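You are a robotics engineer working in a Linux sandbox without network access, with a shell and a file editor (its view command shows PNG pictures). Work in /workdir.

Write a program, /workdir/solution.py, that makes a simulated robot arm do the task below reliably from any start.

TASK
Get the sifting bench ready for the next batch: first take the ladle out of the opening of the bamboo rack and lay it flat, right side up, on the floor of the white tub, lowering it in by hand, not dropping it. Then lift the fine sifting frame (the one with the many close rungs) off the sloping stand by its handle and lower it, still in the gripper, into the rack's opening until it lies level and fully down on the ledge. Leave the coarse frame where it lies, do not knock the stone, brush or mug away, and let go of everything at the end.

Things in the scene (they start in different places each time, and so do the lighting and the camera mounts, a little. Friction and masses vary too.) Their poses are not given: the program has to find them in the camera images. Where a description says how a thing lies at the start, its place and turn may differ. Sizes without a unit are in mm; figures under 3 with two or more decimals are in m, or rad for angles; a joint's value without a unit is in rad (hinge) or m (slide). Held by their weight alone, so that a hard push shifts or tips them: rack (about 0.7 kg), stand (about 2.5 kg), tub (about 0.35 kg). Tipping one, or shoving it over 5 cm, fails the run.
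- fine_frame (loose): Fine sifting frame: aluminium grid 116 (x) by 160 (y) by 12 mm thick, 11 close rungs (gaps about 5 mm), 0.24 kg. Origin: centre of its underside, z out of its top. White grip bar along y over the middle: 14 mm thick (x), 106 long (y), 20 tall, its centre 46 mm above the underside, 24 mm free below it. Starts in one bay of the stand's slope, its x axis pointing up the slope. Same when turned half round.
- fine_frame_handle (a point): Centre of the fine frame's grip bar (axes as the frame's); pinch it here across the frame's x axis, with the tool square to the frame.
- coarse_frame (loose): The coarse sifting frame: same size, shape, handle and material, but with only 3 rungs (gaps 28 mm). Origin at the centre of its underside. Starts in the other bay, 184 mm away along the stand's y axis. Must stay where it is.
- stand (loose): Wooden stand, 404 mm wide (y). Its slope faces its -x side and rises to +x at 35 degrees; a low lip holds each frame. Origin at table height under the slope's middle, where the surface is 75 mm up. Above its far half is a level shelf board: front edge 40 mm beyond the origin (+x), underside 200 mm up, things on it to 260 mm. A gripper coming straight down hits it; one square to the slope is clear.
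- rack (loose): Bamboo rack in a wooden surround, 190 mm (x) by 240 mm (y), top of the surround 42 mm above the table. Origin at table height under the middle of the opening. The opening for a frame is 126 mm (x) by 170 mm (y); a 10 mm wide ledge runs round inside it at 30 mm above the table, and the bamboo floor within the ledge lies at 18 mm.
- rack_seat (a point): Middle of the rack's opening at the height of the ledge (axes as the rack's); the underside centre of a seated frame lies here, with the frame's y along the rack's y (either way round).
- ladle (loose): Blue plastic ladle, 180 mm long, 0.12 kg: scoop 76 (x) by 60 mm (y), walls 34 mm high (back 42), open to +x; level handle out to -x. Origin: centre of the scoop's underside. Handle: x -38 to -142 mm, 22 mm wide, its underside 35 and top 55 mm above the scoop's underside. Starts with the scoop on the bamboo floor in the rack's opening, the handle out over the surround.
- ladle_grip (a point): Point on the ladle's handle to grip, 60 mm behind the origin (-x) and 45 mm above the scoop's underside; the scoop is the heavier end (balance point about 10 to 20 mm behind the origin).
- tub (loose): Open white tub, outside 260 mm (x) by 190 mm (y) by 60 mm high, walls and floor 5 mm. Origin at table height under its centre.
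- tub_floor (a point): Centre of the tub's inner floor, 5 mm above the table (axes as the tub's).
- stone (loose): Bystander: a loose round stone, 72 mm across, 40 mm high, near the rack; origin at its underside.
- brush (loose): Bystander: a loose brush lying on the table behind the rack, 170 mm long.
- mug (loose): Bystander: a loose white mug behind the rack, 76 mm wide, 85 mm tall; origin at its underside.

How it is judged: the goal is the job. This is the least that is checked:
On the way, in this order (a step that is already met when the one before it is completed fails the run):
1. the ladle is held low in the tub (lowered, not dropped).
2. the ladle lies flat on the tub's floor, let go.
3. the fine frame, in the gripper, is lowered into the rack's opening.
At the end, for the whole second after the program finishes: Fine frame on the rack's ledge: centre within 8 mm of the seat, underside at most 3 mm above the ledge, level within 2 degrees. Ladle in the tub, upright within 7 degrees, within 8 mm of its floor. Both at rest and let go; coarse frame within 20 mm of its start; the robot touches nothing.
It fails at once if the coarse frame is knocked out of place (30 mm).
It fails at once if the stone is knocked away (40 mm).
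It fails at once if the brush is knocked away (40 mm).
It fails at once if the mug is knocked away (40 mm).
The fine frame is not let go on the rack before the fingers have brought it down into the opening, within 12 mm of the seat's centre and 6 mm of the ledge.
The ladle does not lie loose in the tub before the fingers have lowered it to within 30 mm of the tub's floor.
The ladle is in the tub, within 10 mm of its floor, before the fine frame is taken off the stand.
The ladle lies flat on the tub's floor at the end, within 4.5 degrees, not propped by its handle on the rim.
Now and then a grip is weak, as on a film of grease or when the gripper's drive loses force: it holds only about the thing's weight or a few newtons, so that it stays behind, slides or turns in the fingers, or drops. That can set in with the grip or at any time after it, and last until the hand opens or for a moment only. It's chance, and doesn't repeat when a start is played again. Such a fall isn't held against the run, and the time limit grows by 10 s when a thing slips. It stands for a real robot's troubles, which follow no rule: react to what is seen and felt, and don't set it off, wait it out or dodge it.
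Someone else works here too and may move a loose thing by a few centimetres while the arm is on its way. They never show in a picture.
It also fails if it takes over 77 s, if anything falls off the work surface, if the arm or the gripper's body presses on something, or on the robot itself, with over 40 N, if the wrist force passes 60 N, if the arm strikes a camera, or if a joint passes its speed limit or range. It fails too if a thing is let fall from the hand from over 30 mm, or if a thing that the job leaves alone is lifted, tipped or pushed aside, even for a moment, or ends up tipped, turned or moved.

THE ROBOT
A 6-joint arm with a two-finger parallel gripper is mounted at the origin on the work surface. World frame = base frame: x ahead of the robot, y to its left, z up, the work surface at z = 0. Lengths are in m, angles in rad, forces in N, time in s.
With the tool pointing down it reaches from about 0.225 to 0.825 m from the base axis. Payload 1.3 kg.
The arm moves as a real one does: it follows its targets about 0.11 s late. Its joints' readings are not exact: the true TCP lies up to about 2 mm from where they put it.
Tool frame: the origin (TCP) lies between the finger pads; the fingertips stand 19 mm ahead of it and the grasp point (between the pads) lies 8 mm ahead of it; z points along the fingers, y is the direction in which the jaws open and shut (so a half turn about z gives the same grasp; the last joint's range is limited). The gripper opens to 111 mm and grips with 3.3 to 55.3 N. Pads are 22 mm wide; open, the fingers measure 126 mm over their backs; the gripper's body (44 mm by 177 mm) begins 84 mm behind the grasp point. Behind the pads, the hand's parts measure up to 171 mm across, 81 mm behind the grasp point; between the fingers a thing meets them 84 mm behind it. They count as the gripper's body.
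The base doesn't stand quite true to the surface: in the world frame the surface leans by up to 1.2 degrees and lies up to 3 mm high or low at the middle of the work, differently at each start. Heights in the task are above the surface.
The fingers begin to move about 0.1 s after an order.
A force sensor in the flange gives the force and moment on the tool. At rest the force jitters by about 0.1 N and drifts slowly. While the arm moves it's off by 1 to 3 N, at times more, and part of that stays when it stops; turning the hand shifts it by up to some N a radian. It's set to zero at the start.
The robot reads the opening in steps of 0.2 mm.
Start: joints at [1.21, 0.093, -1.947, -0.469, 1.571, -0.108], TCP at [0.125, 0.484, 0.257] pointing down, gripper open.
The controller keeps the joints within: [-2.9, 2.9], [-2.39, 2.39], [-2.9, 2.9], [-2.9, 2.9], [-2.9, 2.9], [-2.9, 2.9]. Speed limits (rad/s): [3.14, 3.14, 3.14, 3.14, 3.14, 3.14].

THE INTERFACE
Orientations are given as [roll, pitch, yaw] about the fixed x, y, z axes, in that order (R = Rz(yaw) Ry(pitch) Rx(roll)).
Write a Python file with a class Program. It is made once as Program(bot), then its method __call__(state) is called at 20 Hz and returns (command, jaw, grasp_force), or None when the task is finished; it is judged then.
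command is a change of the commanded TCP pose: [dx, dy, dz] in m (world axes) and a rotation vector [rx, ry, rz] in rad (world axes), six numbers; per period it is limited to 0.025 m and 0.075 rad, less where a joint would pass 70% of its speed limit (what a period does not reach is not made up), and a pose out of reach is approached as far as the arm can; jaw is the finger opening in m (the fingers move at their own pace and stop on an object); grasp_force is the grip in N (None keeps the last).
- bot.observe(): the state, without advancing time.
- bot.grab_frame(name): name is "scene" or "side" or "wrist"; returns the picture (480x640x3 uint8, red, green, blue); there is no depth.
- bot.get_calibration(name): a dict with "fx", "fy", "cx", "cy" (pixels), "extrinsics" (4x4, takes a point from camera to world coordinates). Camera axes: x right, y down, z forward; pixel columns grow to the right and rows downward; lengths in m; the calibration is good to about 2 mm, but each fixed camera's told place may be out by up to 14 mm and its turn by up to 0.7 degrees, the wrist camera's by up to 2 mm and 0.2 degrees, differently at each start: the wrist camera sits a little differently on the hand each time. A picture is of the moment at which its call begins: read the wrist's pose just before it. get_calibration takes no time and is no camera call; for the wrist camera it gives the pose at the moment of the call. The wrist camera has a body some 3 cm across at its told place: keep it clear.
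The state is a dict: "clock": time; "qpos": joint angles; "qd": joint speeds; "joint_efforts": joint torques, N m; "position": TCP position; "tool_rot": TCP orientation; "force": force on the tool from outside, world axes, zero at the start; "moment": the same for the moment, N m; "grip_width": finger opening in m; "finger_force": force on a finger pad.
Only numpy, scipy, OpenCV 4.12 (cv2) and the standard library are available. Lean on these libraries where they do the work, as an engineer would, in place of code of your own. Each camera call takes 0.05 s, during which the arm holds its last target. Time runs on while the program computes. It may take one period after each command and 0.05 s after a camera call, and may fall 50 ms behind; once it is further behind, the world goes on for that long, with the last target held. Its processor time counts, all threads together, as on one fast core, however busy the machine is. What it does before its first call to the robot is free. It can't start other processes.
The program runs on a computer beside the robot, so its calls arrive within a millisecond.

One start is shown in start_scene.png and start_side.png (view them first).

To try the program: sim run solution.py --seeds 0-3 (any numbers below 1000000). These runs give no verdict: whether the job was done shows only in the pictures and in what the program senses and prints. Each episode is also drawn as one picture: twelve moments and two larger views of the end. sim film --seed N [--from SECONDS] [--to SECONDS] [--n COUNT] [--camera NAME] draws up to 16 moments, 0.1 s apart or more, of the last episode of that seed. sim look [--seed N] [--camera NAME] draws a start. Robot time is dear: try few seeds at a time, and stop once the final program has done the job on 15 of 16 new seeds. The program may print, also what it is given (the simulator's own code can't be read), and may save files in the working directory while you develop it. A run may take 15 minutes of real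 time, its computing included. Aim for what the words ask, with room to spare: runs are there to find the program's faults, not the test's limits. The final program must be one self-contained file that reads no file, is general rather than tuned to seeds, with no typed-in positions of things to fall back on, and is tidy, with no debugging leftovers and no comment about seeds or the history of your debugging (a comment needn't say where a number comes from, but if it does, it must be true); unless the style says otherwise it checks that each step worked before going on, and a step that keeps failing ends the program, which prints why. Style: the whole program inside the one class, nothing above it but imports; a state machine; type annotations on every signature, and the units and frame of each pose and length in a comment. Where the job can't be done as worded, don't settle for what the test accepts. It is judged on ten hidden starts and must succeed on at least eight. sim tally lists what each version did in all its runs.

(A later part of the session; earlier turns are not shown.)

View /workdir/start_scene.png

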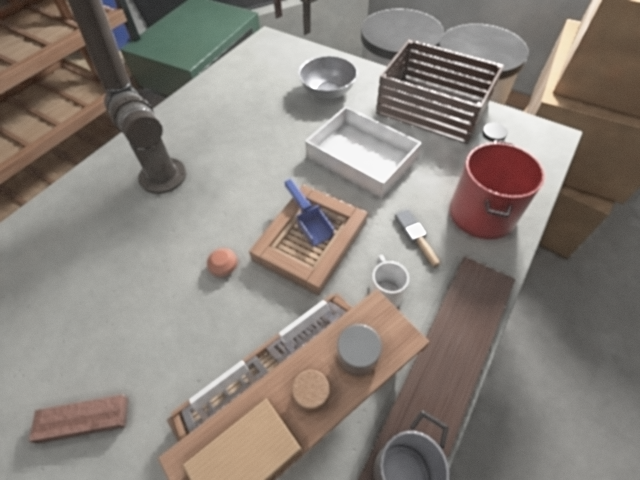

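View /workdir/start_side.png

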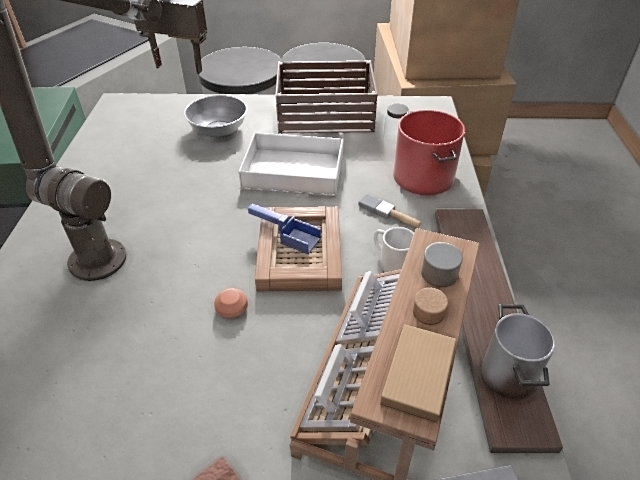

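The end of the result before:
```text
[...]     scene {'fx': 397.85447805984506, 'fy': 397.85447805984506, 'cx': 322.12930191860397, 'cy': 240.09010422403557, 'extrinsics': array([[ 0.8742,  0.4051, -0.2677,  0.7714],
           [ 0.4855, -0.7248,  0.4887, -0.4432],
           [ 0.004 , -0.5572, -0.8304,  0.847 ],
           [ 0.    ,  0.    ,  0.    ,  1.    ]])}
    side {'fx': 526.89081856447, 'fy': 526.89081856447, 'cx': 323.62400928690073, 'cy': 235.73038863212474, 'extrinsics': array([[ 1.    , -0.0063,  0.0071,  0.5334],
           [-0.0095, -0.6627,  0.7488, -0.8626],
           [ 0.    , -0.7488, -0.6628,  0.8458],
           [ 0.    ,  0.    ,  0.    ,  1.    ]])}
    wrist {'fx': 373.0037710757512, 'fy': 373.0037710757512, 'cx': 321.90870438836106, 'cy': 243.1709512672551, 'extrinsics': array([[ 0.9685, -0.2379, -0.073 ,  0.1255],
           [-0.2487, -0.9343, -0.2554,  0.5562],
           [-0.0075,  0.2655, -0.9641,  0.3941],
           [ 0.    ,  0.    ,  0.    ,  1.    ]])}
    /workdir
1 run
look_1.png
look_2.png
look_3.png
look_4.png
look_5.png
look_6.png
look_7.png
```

```bash
cd /workdir; python3 -c "
import numpy as np
E=np.array([[ 0.8742,  0.4051, -0.2677,  0.7714],[ 0.4855, -0.7248,  0.4887, -0.4432],[ 0.004 , -0.5572, -0.8304,  0.847 ]])
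def bp(u,v,z):
    d=E[:,:3]@[(u-322.1)/397.85,(v-240.1)/397.85,1];return (E[:,3]+d*(z-E[2,3])/d[2]).round(3)
print('rack',bp(343,228,.042),'tub',bp(362,125,.06),'h1',bp(286,303,.12),'h2',bp(200,365,.12),'mug',bp(404,272,.085),'stone',bp(247,260,.02),'bucket',bp(502,162,.16),'base',bp(155,178,0))
print(bp(140,428,.21),bp(358,280,.21))
"
cat > dev/p1.py <<'E'
import numpy as np, cv2, pickle, time
from scipy.spatial.transform import Rotation as Ro
np.set_printoptions(precision=4,suppress=True,linewidth=150)
def down(yaw): return Ro.from_euler('xyz',[np.pi,0,yaw]).as_matrix()
class Program:
    def __init__(s,bot):
        s.bot=bot; s.log=[]; s.shots=[]; s.g=s.run()
    def shot(s,tag,cams=('wrist',)):
        for n in cams:
            st=s.bot.observe(); c=s.bot.get_calibration(n); im=s.bot.grab_frame(n)
            s.shots.append((tag,n,st,c,im))
    def move(s,p,R,T):
        p0,R0=s.p.copy(),s.R.copy(); rv=Ro.from_matrix(R@R0.T).as_rotvec(); n=int(T*20)
        for i in range(1,n+1):
            u=i/n; u=u*u*(3-2*u)
            pn=p0+(np.array(p)-p0)*u; Rn=Ro.from_rotvec(rv*u).as_matrix()@R0
            c=np.r_[pn-s.p,Ro.from_matrix(Rn@s.R.T).as_rotvec()]; s.p,s.R=pn,Rn
            yield c
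        for i in range(10): yield np.zeros(6)
        print(s.st['clock'],s.p,s.st['position']-s.p,Ro.from_matrix(Ro.from_euler('xyz',s.st['tool_rot']).as_matrix()@s.R.T).as_rotvec(),s.st['qpos'],s.st['force'])
    def run(s):
        s.p=s.st['position'].copy(); s.R=Ro.from_euler('xyz',s.st['tool_rot']).as_matrix()
        s.shot('start',('scene','side','wrist'))
        yield from s.move(s.p,s.R,0.1)
        yield from s.move([.44,.29,.22],down(0.3),1.6); s.shot('tub',('wrist','side'))
        yield from s.move([.46,.0,.22],down(0),1.5); s.shot('rack',('wrist','side','scene'))
        yield from s.move([.44,.0,.13],down(0),.8); s.shot('rack2')
        yield from s.move([.5,.0,.16],down(np.pi/2),1.8); s.shot('rack3')
        R=Ro.from_euler('z',-.3).as_matrix()@Ro.from_euler('y',-np.radians(35)).as_matrix()@down(np.pi/2)
        c=np.array([.6,-.30,.115])
        yield from s.move(c-R[:,2]*.18,R,1.8); s.shot('stand',('wrist','side'))
        yield from s.move(c-R[:,2]*.10+R[:,0]*.09,R,1.); s.shot('stand2')
        yield from s.move(c-R[:,2]*.10-R[:,0]*.09,R,1.); s.shot('stand3')
        pickle.dump((s.log,s.shots),open(f'data/p1_{int(s.shots[0][3]["fx"]*1000)}.pkl','wb'))
    def __call__(s,st):
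        s.st=st
        c=next(s.g,None)
        if c is None: return None
        s.log.append((st,s.p.copy(),s.R.copy()))
        return c,0.111,None
E
sim run dev/p1.py --seeds 0; ls data pics
```

```text
rack [0.54  0.088 0.042] tub [0.422 0.436 0.06 ] h1 [ 0.548 -0.182  0.12 ] h2 [ 0.476 -0.362  0.12 ] mug [0.723 0.019 0.085] stone [ 0.374 -0.096  0.02 ] bucket [0.817 0.369 0.16 ] base [-0.022  0.009  0.   ]
[ 0.494 -0.487  0.21 ] [ 0.665 -0.113  0.21 ]
seed 0: ran (15.6 s)
  peaks (forces smoothed over 0.04 s; joint_speed as a share of its limit): {'wrist_N': 6.07, 'joint_speed': 0.43}
  printed:
    0.75 [0.1231 0.4827 0.2497] [0.0001 0.0003 0.0004] [ 0.0009 -0.0001 -0.    ] [ 1.211   0.1043 -1.9476 -0.4591  1.576  -0.1076] [-0.0346  0.0607  0.3362]
    2.85 [0.44 0.29 0.22] [0.0003 0.0037 0.0078] [ 0.0026 -0.0215  0.0031] [ 0.4896  0.1934 -1.9389 -0.5816  1.563   0.1864] [ 5.1489 -4.7217  0.2859]
    4.95 [0.46 0.   0.22] [0.0021 0.003  0.0079] [-0.0038 -0.0228  0.0013] [-0.1093  0.038  -2.1214 -0.6117  1.5695 -0.1106] [ 5.7223 -6.248   0.042 ]
    6.4 [0.44 0.   0.13] [0.0021 0.0016 0.0082] [-0.0073 -0.0233 -0.0003] [-0.1161  0.1824 -2.3193 -0.9549  1.5663 -0.1158] [ 5.7709 -6.3102  0.3186]
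    8.75 [0.5  0.   0.16] [ 0.0015 -0.0004  0.0074] [ 0.0173 -0.0062 -0.0003] [-0.1154  0.2359 -2.1003 -0.7695  1.5887 -1.6859] [-2.0234  0.2954  0.0364]
    11.1 [ 0.5014 -0.2695  0.2624] [0.0025 0.0025 0.0078] [ 0.0154 -0.0122  0.0142] [-0.6643  0.2411 -2.1833 -1.4328  1.8008 -1.8748] [ 0.4476 -0.4768 -0.2215]
    12.7 [ 0.5718 -0.1971  0.1969] [0.0021 0.0014 0.0081] [ 0.015  -0.013   0.0122] [-0.455   0.4678 -2.1456 -1.653   1.6822 -1.6972] [0.3684 0.1701 0.2395]
    14.25 [ 0.5186 -0.369   0.1969] [ 0.0008 -0.      0.0079] [ 0.0151 -0.0123  0.0091] [-0.7976  0.5014 -2.0334 -1.5141  1.8694 -1.987 ] [-1.525   1.1791  0.9572]
seed 0 drawn, picture: /workdir/pics/film_2_0.png
1 run
data:
p1_397854.pkl

pics:
film_2_0.png
look_1.png
look_2.png
look_3.png
look_4.png
look_5.png
look_6.png
look_7.png
```

```bash
cd /workdir; cat > dev/v1.py <<'E'
import pickle,cv2,numpy as np,sys
np.set_printoptions(precision=4,suppress=True,linewidth=170)
from scipy.spatial.transform import Rotation as Ro
log,shots=pickle.load(open('data/p1_397854.pkl','rb'))
ims=[]
for tag,n,st,c,im in shots:
    if n=='wrist':
        T=np.eye(4);T[:3,:3]=Ro.from_euler('xyz',st['tool_rot']).as_matrix();T[:3,3]=st['position']
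        print(tag,(np.linalg.inv(T)@c['extrinsics'])[:3].ravel())
    if tag!='start': ims.append(im[...,::-1])
print(len(ims))
w=[s[4][...,::-1] for s in shots if s[1]=='wrist'][1:]
cv2.imwrite('m.png',np.vstack([np.hstack(w[0:2]),np.hstack(w[2:4])]))
cv2.imwrite('m2.png',np.vstack([np.hstack(w[4:6]),np.hstack([w[6],shots[1][4][...,::-1]])]))
for st,p,R in log[:100:2]: print(round(st['clock'],2),p,st['position']-p,st['force'],st['moment'])
E
python3 dev/v1.py
```

View /workdir/m.png

View /workdir/m2.png

View /workdir/pics/film_2_0.png

```text
start [ 0.0008 -0.9698 -0.244   0.0685  1.      0.0008  0.0002 -0.017   0.0001 -0.244   0.9698 -0.1459]
tub [ 0.0008 -0.9698 -0.244   0.0685  1.      0.0008  0.0001 -0.017   0.0001 -0.244   0.9698 -0.1459]
rack [ 0.0008 -0.9698 -0.244   0.0685  1.      0.0008  0.0001 -0.017   0.0001 -0.244   0.9698 -0.1459]
rack2 [ 0.0009 -0.9698 -0.244   0.0685  1.      0.0009  0.0002 -0.017   0.0001 -0.244   0.9698 -0.1459]
rack3 [ 0.0008 -0.9698 -0.244   0.0685  1.      0.0008  0.0001 -0.017   0.0001 -0.244   0.9698 -0.1459]
stand [ 0.0009 -0.9698 -0.244   0.0686  1.      0.0009  0.0001 -0.017   0.0001 -0.244   0.9698 -0.1459]
stand2 [ 0.0009 -0.9698 -0.244   0.0685  1.      0.0009  0.0001 -0.017   0.0001 -0.244   0.9698 -0.1459]
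stand3 [ 0.0009 -0.9698 -0.244   0.0685  1.      0.0008  0.0001 -0.017   0.0001 -0.244   0.9698 -0.1459]
11
0.0 [0.1231 0.4827 0.2497] [0. 0. 0.] [0. 0. 0.] [-0.0001 -0.0011  0.0006]
0.25 [0.1231 0.4827 0.2497] [-0.0001 -0.0001 -0.0002] [-0.361  -0.226  -0.6148] [-0.0039  0.0198 -0.0118]
0.35 [0.1231 0.4827 0.2497] [0.     0.0003 0.0003] [-0.2723  0.223   0.4169] [0.0027 0.005  0.0213]
0.45 [0.1231 0.4827 0.2497] [0.     0.0003 0.0004] [-0.1241 -0.109   0.3783] [ 0.0074  0.0019 -0.0023]
0.55 [0.1231 0.4827 0.2497] [-0.      0.0001  0.0001] [-0.3446 -0.4189 -0.4334] [-0.0134  0.0109  0.0051]
0.65 [0.1231 0.4827 0.2497] [0.     0.0002 0.0003] [-0.1827  0.0206  0.0095] [-0.0012  0.0029  0.0054]
0.75 [0.124  0.4822 0.2496] [-0.0008  0.0008  0.0005] [-0.0346  0.0607  0.3362] [ 0.0052 -0.0047 -0.0135]
0.85 [0.1309 0.478  0.2489] [-0.0078  0.005   0.001 ] [-0.0769 -0.0519 -0.0156] [ 0.0063  0.0209 -0.0026]
0.95 [0.1439 0.4701 0.2477] [-0.019   0.0128  0.0037] [-2.8265 -0.1005 -1.1927] [0.046  0.2296 0.0093]
1.05 [0.162  0.4591 0.246 ] [-0.0237  0.0191  0.0094] [-0.164   0.5543  0.8761] [ 0.006   0.0006 -0.0167]
1.15 [0.1842 0.4456 0.2439] [-0.0299  0.0223  0.01  ] [0.6826 0.2133 0.0292] [-0.028   0.0065  0.0043]
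1.25 [0.2097 0.4301 0.2416] [-0.0348  0.0255  0.0109] [0.1683 0.1023 0.3754] [-0.008   0.0116 -0.0054]
1.35 [0.2375 0.4131 0.239 ] [-0.0384  0.0279  0.0114] [ 0.5658  0.668  -1.2517] [-0.0197 -0.0275 -0.0058]
1.45 [0.2667 0.3954 0.2362] [-0.0406  0.0295  0.0117] [ 1.5638 -1.6437  0.0757] [-0.0301 -0.0419  0.001 ]
1.55 [0.2964 0.3773 0.2334] [-0.0417  0.03    0.0123] [ 2.2069 -0.1062  0.0738] [-0.0379 -0.0492 -0.0052]
1.65 [0.3256 0.3596 0.2307] [-0.0412  0.03    0.0156] [ 3.2959 -0.3344  1.773 ] [-0.0551 -0.0942 -0.0252]
1.75 [0.3534 0.3427 0.2281] [-0.0407  0.0278  0.0142] [ 3.4948 -0.7636 -0.1862] [-0.0676 -0.0991 -0.015 ]
1.85 [0.3789 0.3272 0.2257] [-0.0395  0.0245  0.0112] [ 4.7216 -2.5732 -0.6811] [-0.1083 -0.1166 -0.032 ]
1.95 [0.4011 0.3136 0.2236] [-0.0351  0.0219  0.011 ] [ 5.8808 -2.7069 -0.2527] [-0.0994 -0.1359 -0.0507]
2.05 [0.4192 0.3026 0.2219] [-0.0289  0.0178  0.0104] [ 6.0572 -3.1608  0.4058] [-0.1291 -0.1581 -0.0424]
2.15 [0.4322 0.2948 0.2207] [-0.0203  0.0112  0.0098] [ 4.4209 -2.9248 -0.2202] [-0.1389 -0.1548 -0.0475]
2.25 [0.4391 0.2906 0.2201] [-0.0107  0.004   0.009 ] [ 5.3594 -4.4487  0.7954] [-0.1465 -0.1346 -0.0548]
2.35 [0.44 0.29 0.22] [-0.002   0.0004  0.0084] [ 5.7025 -4.4993 -0.0871] [-0.1614 -0.184  -0.0593]
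2.45 [0.44 0.29 0.22] [ 0.0019 -0.0013  0.0079] [ 5.3197 -4.108   0.203 ] [-0.1582 -0.168  -0.0523]
2.55 [0.44 0.29 0.22] [0.0013 0.0013 0.0079] [ 5.2453 -4.5232  0.2008] [-0.1727 -0.1497 -0.0618]
2.65 [0.44 0.29 0.22] [0.0012 0.0018 0.0078] [ 5.6058 -4.5475  0.1948] [-0.1837 -0.1456 -0.0453]
2.75 [0.44 0.29 0.22] [0.0005 0.0032 0.0078] [ 4.9672 -4.1051  0.0596] [-0.1015 -0.1412 -0.0603]
2.85 [0.4401 0.2891 0.22  ] [0.0003 0.0046 0.0078] [ 5.1489 -4.7217  0.2859] [-0.1649 -0.1539 -0.0534]
3.05 [0.4406 0.2819 0.22  ] [-0.0004  0.0121  0.0078] [ 5.3083 -4.2526  0.4441] [-0.1407 -0.1393 -0.0522]
3.15 [0.4415 0.2685 0.22  ] [0.0018 0.0213 0.008 ] [ 5.5556 -3.5098  0.0891] [-0.0911 -0.1797 -0.0494]
3.25 [0.4428 0.25   0.22  ] [0.0021 0.0282 0.007 ] [ 5.4561 -3.9665  0.5413] [-0.1169 -0.1608 -0.0505]
3.35 [0.4443 0.2274 0.22  ] [0.0014 0.0336 0.007 ] [ 4.8681 -5.1599  0.5243] [-0.1624 -0.1488 -0.0508]
3.45 [0.4461 0.2016 0.22  ] [0.0013 0.0382 0.0074] [ 4.9252 -4.1812  1.2247] [-0.132  -0.1439 -0.0497]
3.55 [0.448  0.1738 0.22  ] [0.0012 0.0414 0.0076] [ 5.7666 -5.2564 -0.5778] [-0.1516 -0.1398 -0.0532]
3.65 [0.45  0.145 0.22 ] [0.0012 0.0431 0.0078] [ 4.7489 -4.6963 -0.2572] [-0.1559 -0.1558 -0.0561]
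3.75 [0.452  0.1162 0.22  ] [0.0013 0.0433 0.0079] [ 5.4996 -5.0266 -0.1107] [-0.186  -0.1722 -0.0503]
3.85 [0.4539 0.0884 0.22  ] [0.0013 0.0422 0.008 ] [ 6.3216 -5.559   0.6328] [-0.1901 -0.1566 -0.0687]
3.95 [0.4557 0.0626 0.22  ] [0.0015 0.0395 0.0081] [ 5.6018 -5.0949 -0.1414] [-0.2074 -0.1648 -0.0624]
4.05 [0.4572 0.04   0.22  ] [0.0017 0.0353 0.0082] [ 5.8363 -5.9184  0.4445] [-0.1984 -0.1519 -0.0693]
4.15 [0.4585 0.0215 0.22  ] [0.0019 0.0294 0.0082] [ 5.8074 -6.6262  0.0023] [-0.2046 -0.1529 -0.0612]
4.25 [0.4594 0.0081 0.22  ] [0.0024 0.0212 0.0082] [ 5.9051 -6.9225  0.9049] [-0.2276 -0.1694 -0.0858]
4.35 [0.4599 0.0009 0.22  ] [0.0027 0.0091 0.0082] [ 5.873  -7.7584 -0.5041] [-0.2383 -0.1799 -0.0921]
4.45 [0.46 0.   0.22] [0.0029 0.0012 0.0082] [ 6.4985 -6.0449  0.0627] [-0.2208 -0.2198 -0.0505]
4.55 [0.46 0.   0.22] [ 0.0026 -0.002   0.0082] [ 5.768  -6.0603  0.1669] [-0.2394 -0.1471 -0.0701]
4.65 [0.46 0.   0.22] [ 0.0024 -0.0004  0.0077] [ 5.67   -6.4648  0.0012] [-0.2298 -0.143  -0.0827]
4.75 [0.46 0.   0.22] [0.0023 0.001  0.0075] [ 5.5442 -6.9057  0.6007] [-0.2403 -0.1596 -0.0725]
4.85 [0.46 0.   0.22] [0.0021 0.0024 0.0075] [ 5.6314 -6.9388 -0.0033] [-0.2401 -0.1609 -0.0726]
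4.95 [0.4598 0.     0.219 ] [0.0023 0.003  0.0089] [ 5.7223 -6.248   0.042 ] [-0.213  -0.1571 -0.0725]
5.2 [0.4582 0.     0.2117] [0.0039 0.0034 0.0162] [ 5.4749 -6.8948  0.3659] [-0.2371 -0.1562 -0.0707]
5.3 [0.4554 0.     0.1991] [0.0057 0.0037 0.0264] [ 5.8767 -6.5393  0.6098] [-0.2146 -0.1449 -0.0939]
```

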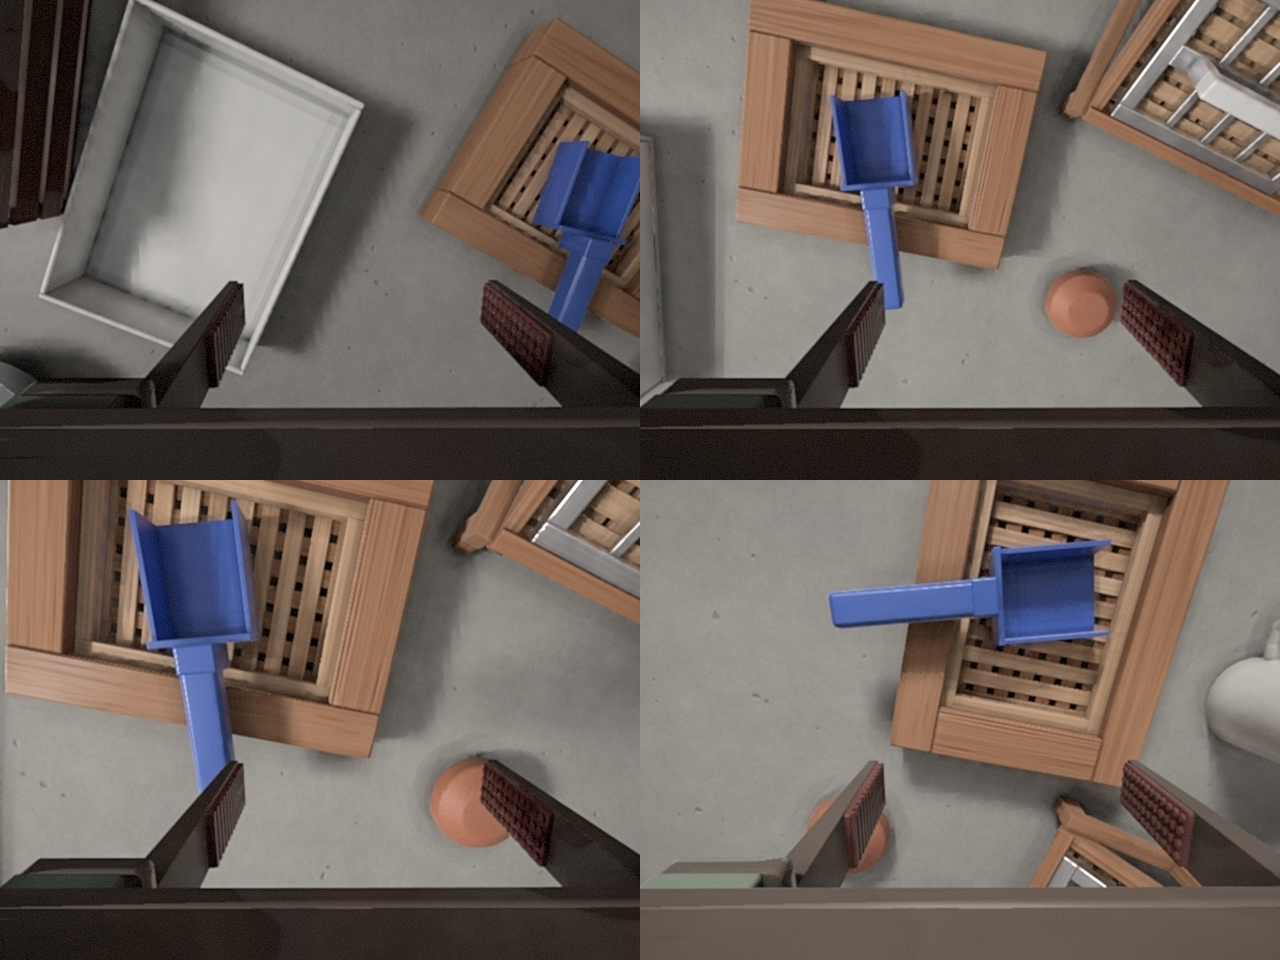

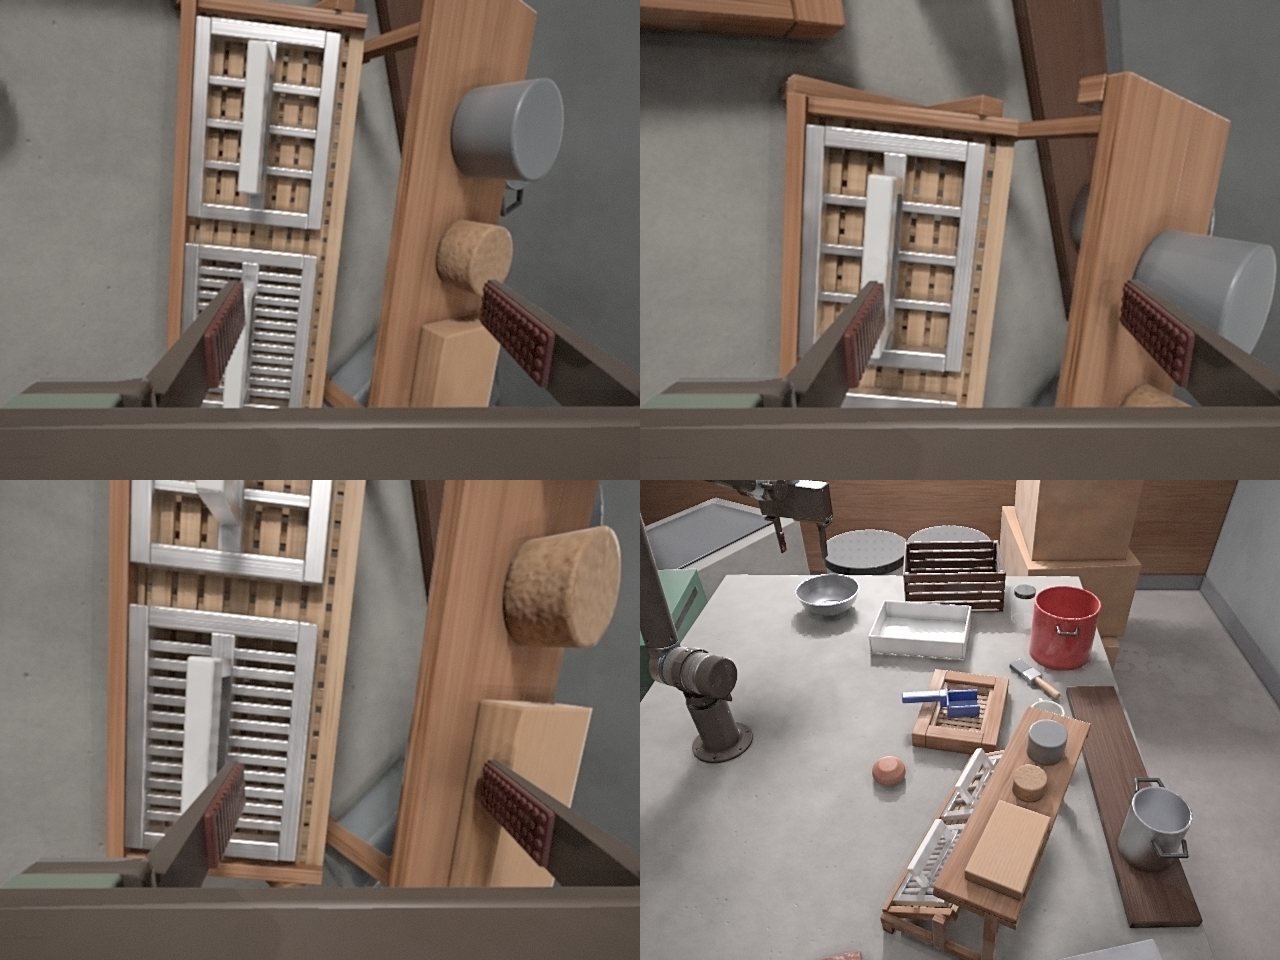

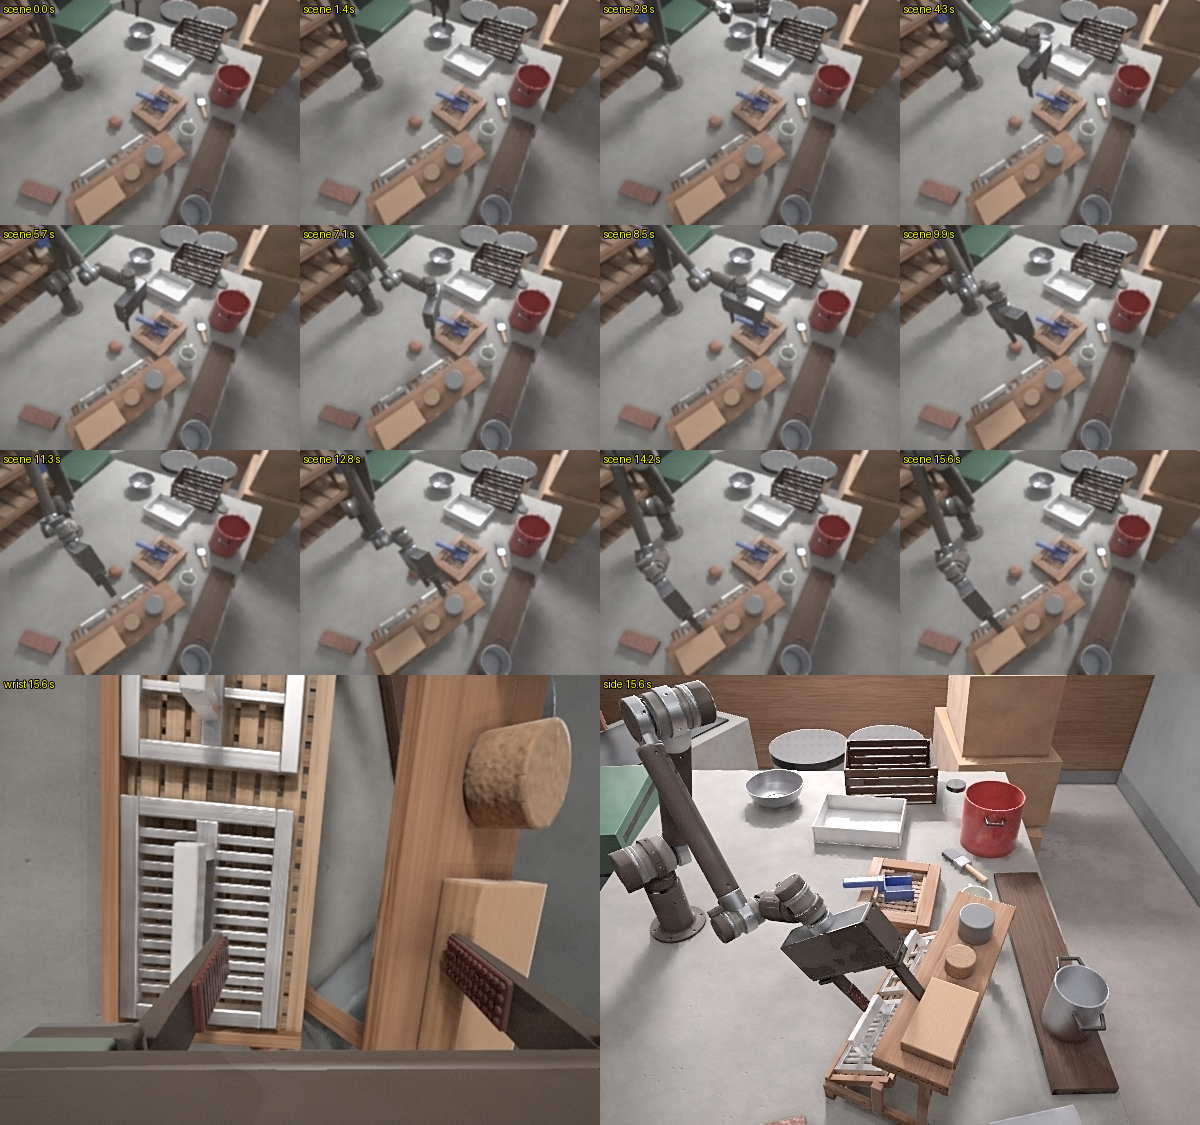

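```bash
cd /workdir; cat > dev/p2.py <<'E'
import numpy as np, pickle
class Program:
    def __init__(s,bot):
        sh=[]
        for n in ('scene','side','wrist'):
            st=bot.observe(); c=bot.get_calibration(n); sh.append(('start',n,st,c,bot.grab_frame(n)))
        print(st['position'],st['tool_rot'])
        pickle.dump(sh,open(f'data/s_{int(sh[0][3]["fx"]*1000)}.pkl','wb'))
    def __call__(s,st): return None
E
sim run dev/p2.py --seeds 0-11 | grep -v peaks; ls -tr data
python3 -c "
import pickle,cv2,numpy as np
log,shots=pickle.load(open('data/p1_397854.pkl','rb'))
w={s[0]:s[4][...,::-1] for s in shots if s[1]=='wrist'}
z=lambda im,x,y,W,H,k:cv2.resize(im[y:y+H,x:x+W],None,fx=k,fy=k,interpolation=cv2.INTER_CUBIC)
cv2.imwrite('m.png',np.vstack([np.hstack([z(w['rack2'],0,0,300,300,3),z(w['rack3'],180,0,300,300,3)]),np.hstack([z(w['stand2'],120,80,300,300,3),z(w['stand3'],80,100,300,300,3)])]))
"
```

View /workdir/m.png

```text
seed 0: ran (1.45 s)
  printed:
    [0.12298876 0.48262465 0.24940031] [-3.13381059  0.02303255  1.31868723]
seed 1: ran (1.45 s)
  printed:
    [0.12327542 0.48257281 0.25587115] [-3.13472719  0.00920472  1.317865  ]
seed 2: ran (1.45 s)
  printed:
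    [0.12322701 0.47968637 0.24579371] [-3.13483708  0.03178435  1.31699649]
seed 3: ran (1.45 s)
  printed:
    [0.12664861 0.47893603 0.25284064] [3.1376706  0.01719046 1.3134685 ]
seed 4: ran (1.45 s)
  printed:
    [0.12118792 0.48305099 0.25582985] [-3.13513939  0.00944162  1.32238075]
seed 5: ran (1.45 s)
  printed:
    [0.12280756 0.48265342 0.25584736] [-3.13505021  0.00938547  1.31892255]
seed 6: ran (1.45 s)
  printed:
    [0.12329871 0.48253861 0.25586959] [-3.13471415  0.00931476  1.31779462]
seed 7: ran (1.45 s)
  printed:
    [0.12546233 0.47902384 0.24579746] [-3.1390054   0.03219756  1.31402498]
seed 8: ran (1.45 s)
  printed:
    [0.1208401  0.48071854 0.25284832] [-3.13521901  0.01584974  1.32169433]
seed 9: ran (1.45 s)
  printed:
    [0.12115739 0.48311734 0.24946353] [-3.13328644  0.02285905  1.32230985]
seed 10: ran (1.45 s)
  printed:
    [0.12245966 0.48025762 0.25279851] [-3.13410267  0.01608817  1.31781498]
seed 11: ran (1.45 s)
  printed:
    [0.12650638 0.47863457 0.2458242 ] [3.13950534 0.03264487 1.31367434]
12 run
p1_397854.pkl
s_397854.pkl
```

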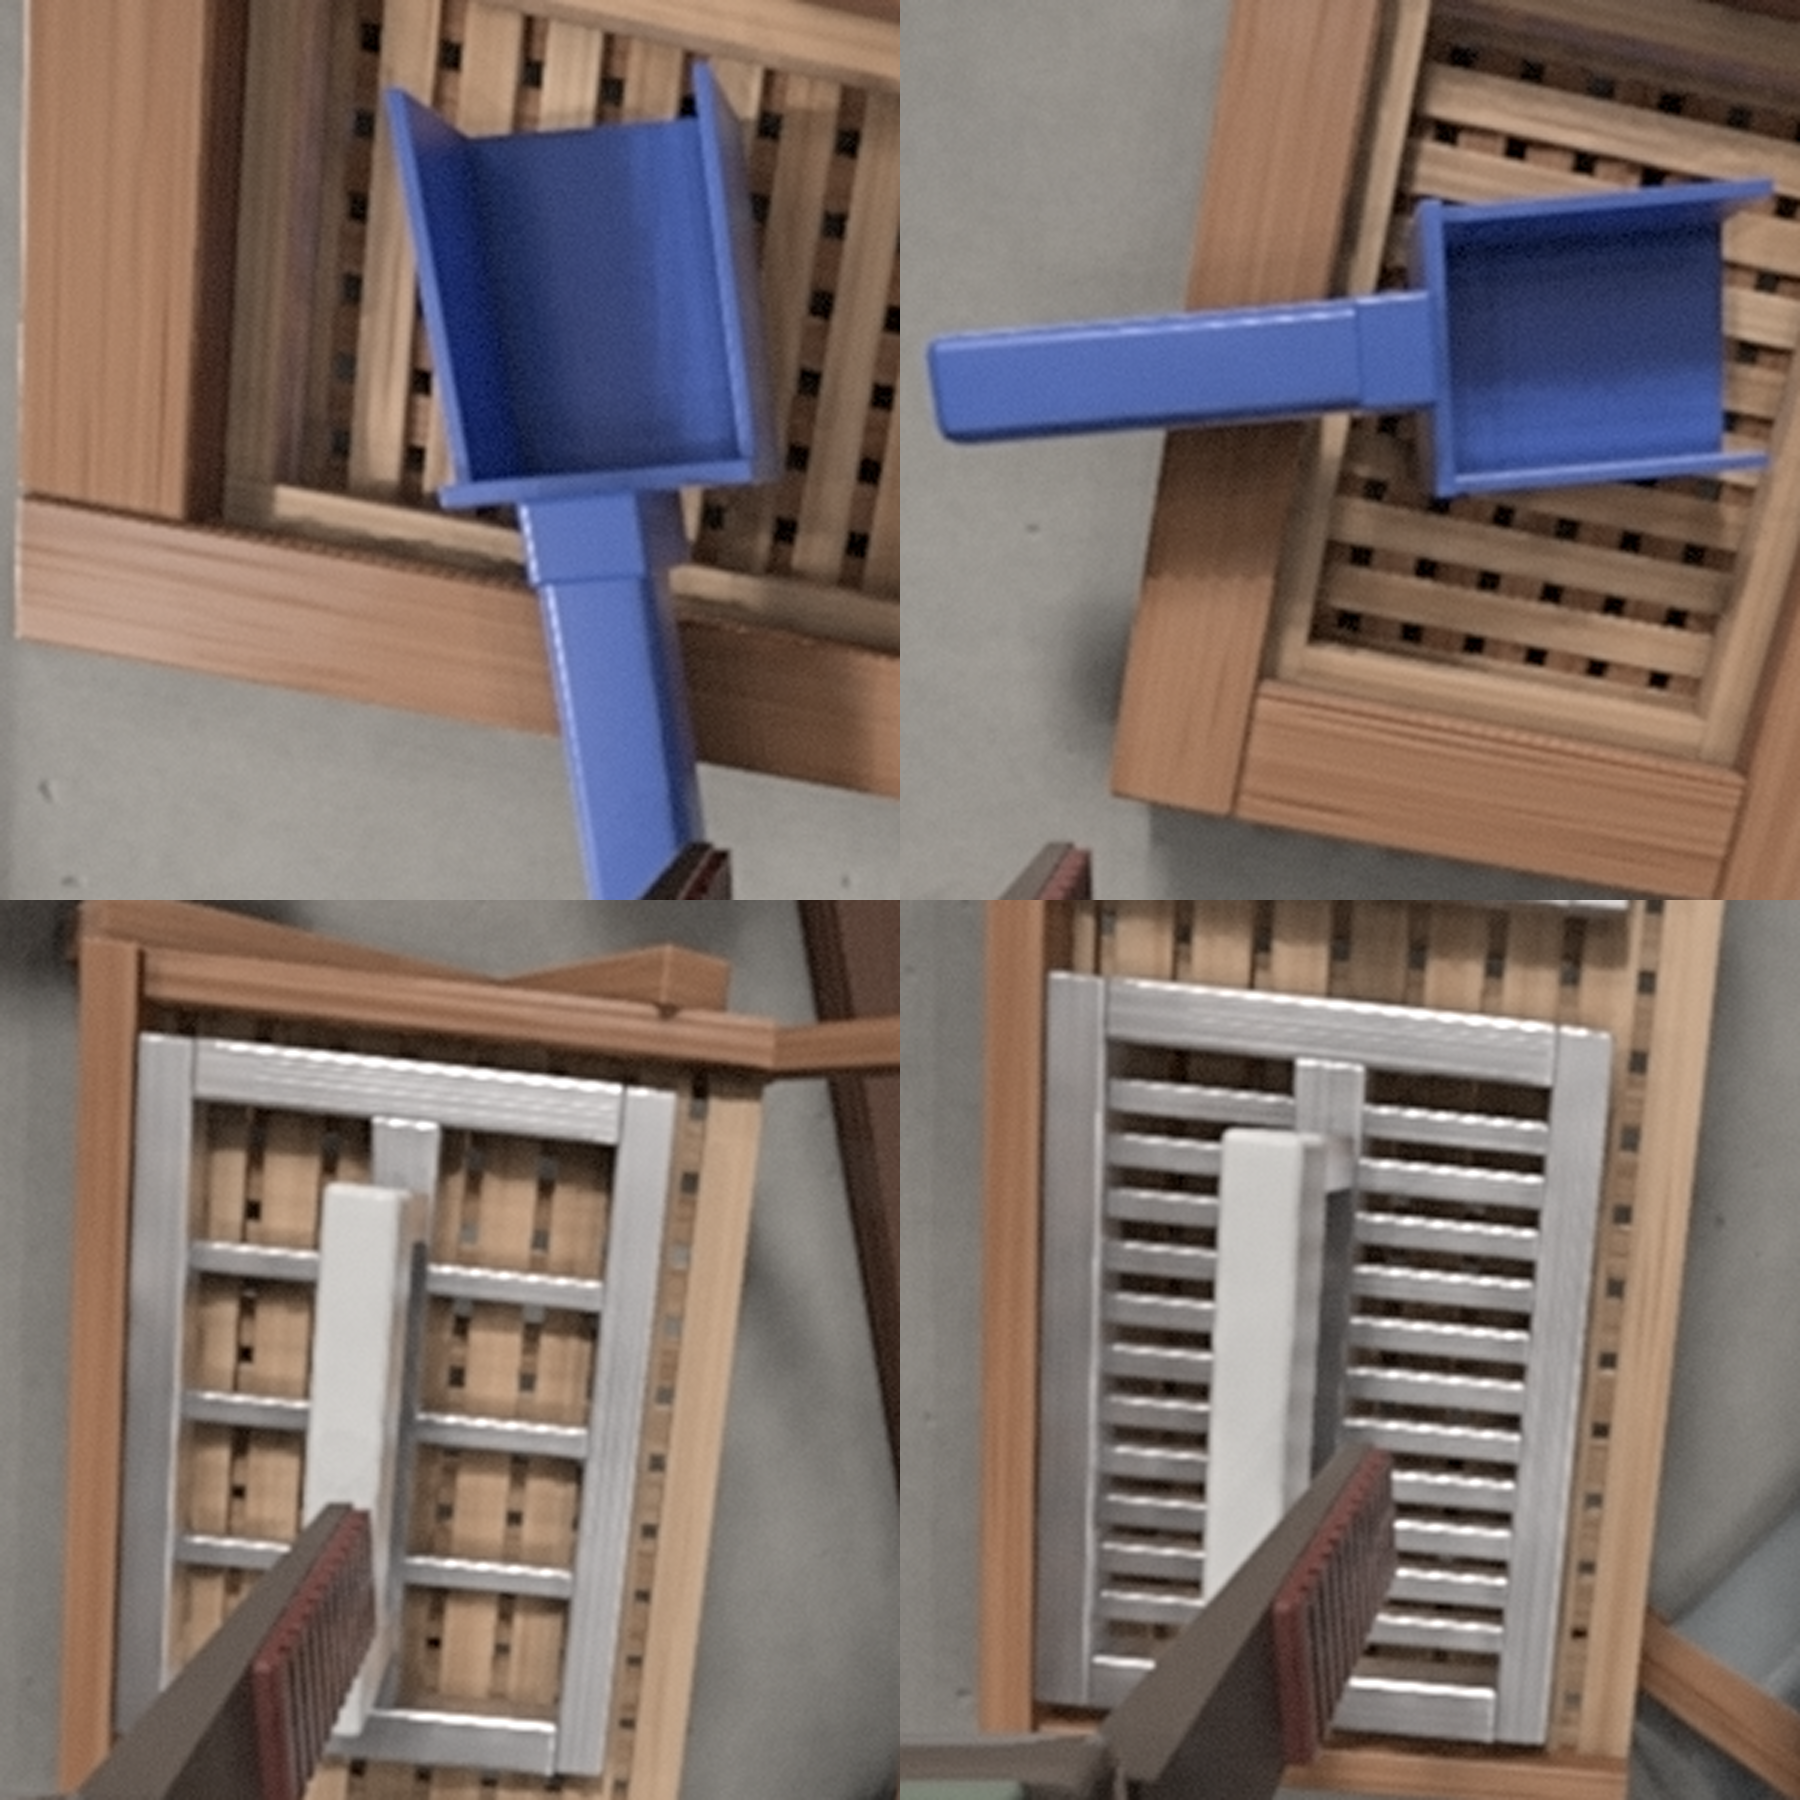

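```bash
cd /workdir; rm data/s_*; sed -i 's|{int(sh\[0\]\[3\]\["fx"\]\*1000)}|{int(sh[0][3]["extrinsics"][0,3]*1e6)}|' dev/p2.py; for s in 0 1 2 3 4 5 6 7 8 9; do sim run dev/p2.py --seeds $s >/dev/null; mv data/s_*.pkl data/start$s.pkl; done; ls data
python3 -c "
import pickle,cv2,numpy as np
S=[pickle.load(open(f'data/start{i}.pkl','rb')) for i in range(9)]
w=[s[1][4][...,::-1] for s in S]
cv2.imwrite('m.png',np.vstack([np.hstack(w[i:i+3]) for i in (0,3,6)]))
for s in S: print([x[3]['extrinsics'][:3,3].round(3) for x in s])
"
```

View /workdir/m.png

```text
p1_397854.pkl
start0.pkl
start1.pkl
start2.pkl
start3.pkl
start4.pkl
start5.pkl
start6.pkl
start7.pkl
start8.pkl
start9.pkl
[array([ 0.771, -0.443,  0.847]), array([ 0.533, -0.863,  0.846]), array([0.126, 0.556, 0.394])]
[array([ 0.791, -0.452,  0.799]), array([ 0.547, -0.839,  0.869]), array([0.125, 0.554, 0.401])]
[array([ 0.785, -0.433,  0.821]), array([ 0.528, -0.843,  0.879]), array([0.126, 0.555, 0.39 ])]
[array([ 0.773, -0.44 ,  0.829]), array([ 0.496, -0.827,  0.849]), array([0.128, 0.552, 0.397])]
[array([ 0.796, -0.409,  0.837]), array([ 0.559, -0.866,  0.889]), array([0.123, 0.555, 0.401])]
[array([ 0.782, -0.455,  0.823]), array([ 0.512, -0.859,  0.862]), array([0.125, 0.554, 0.401])]
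[array([ 0.787, -0.436,  0.838]), array([ 0.542, -0.848,  0.872]), array([0.125, 0.554, 0.401])]
[array([ 0.756, -0.457,  0.801]), array([ 0.505, -0.867,  0.865]), array([0.128, 0.554, 0.389])]
[array([ 0.815, -0.428,  0.803]), array([ 0.552, -0.854,  0.898]), array([0.123, 0.553, 0.398])]
```

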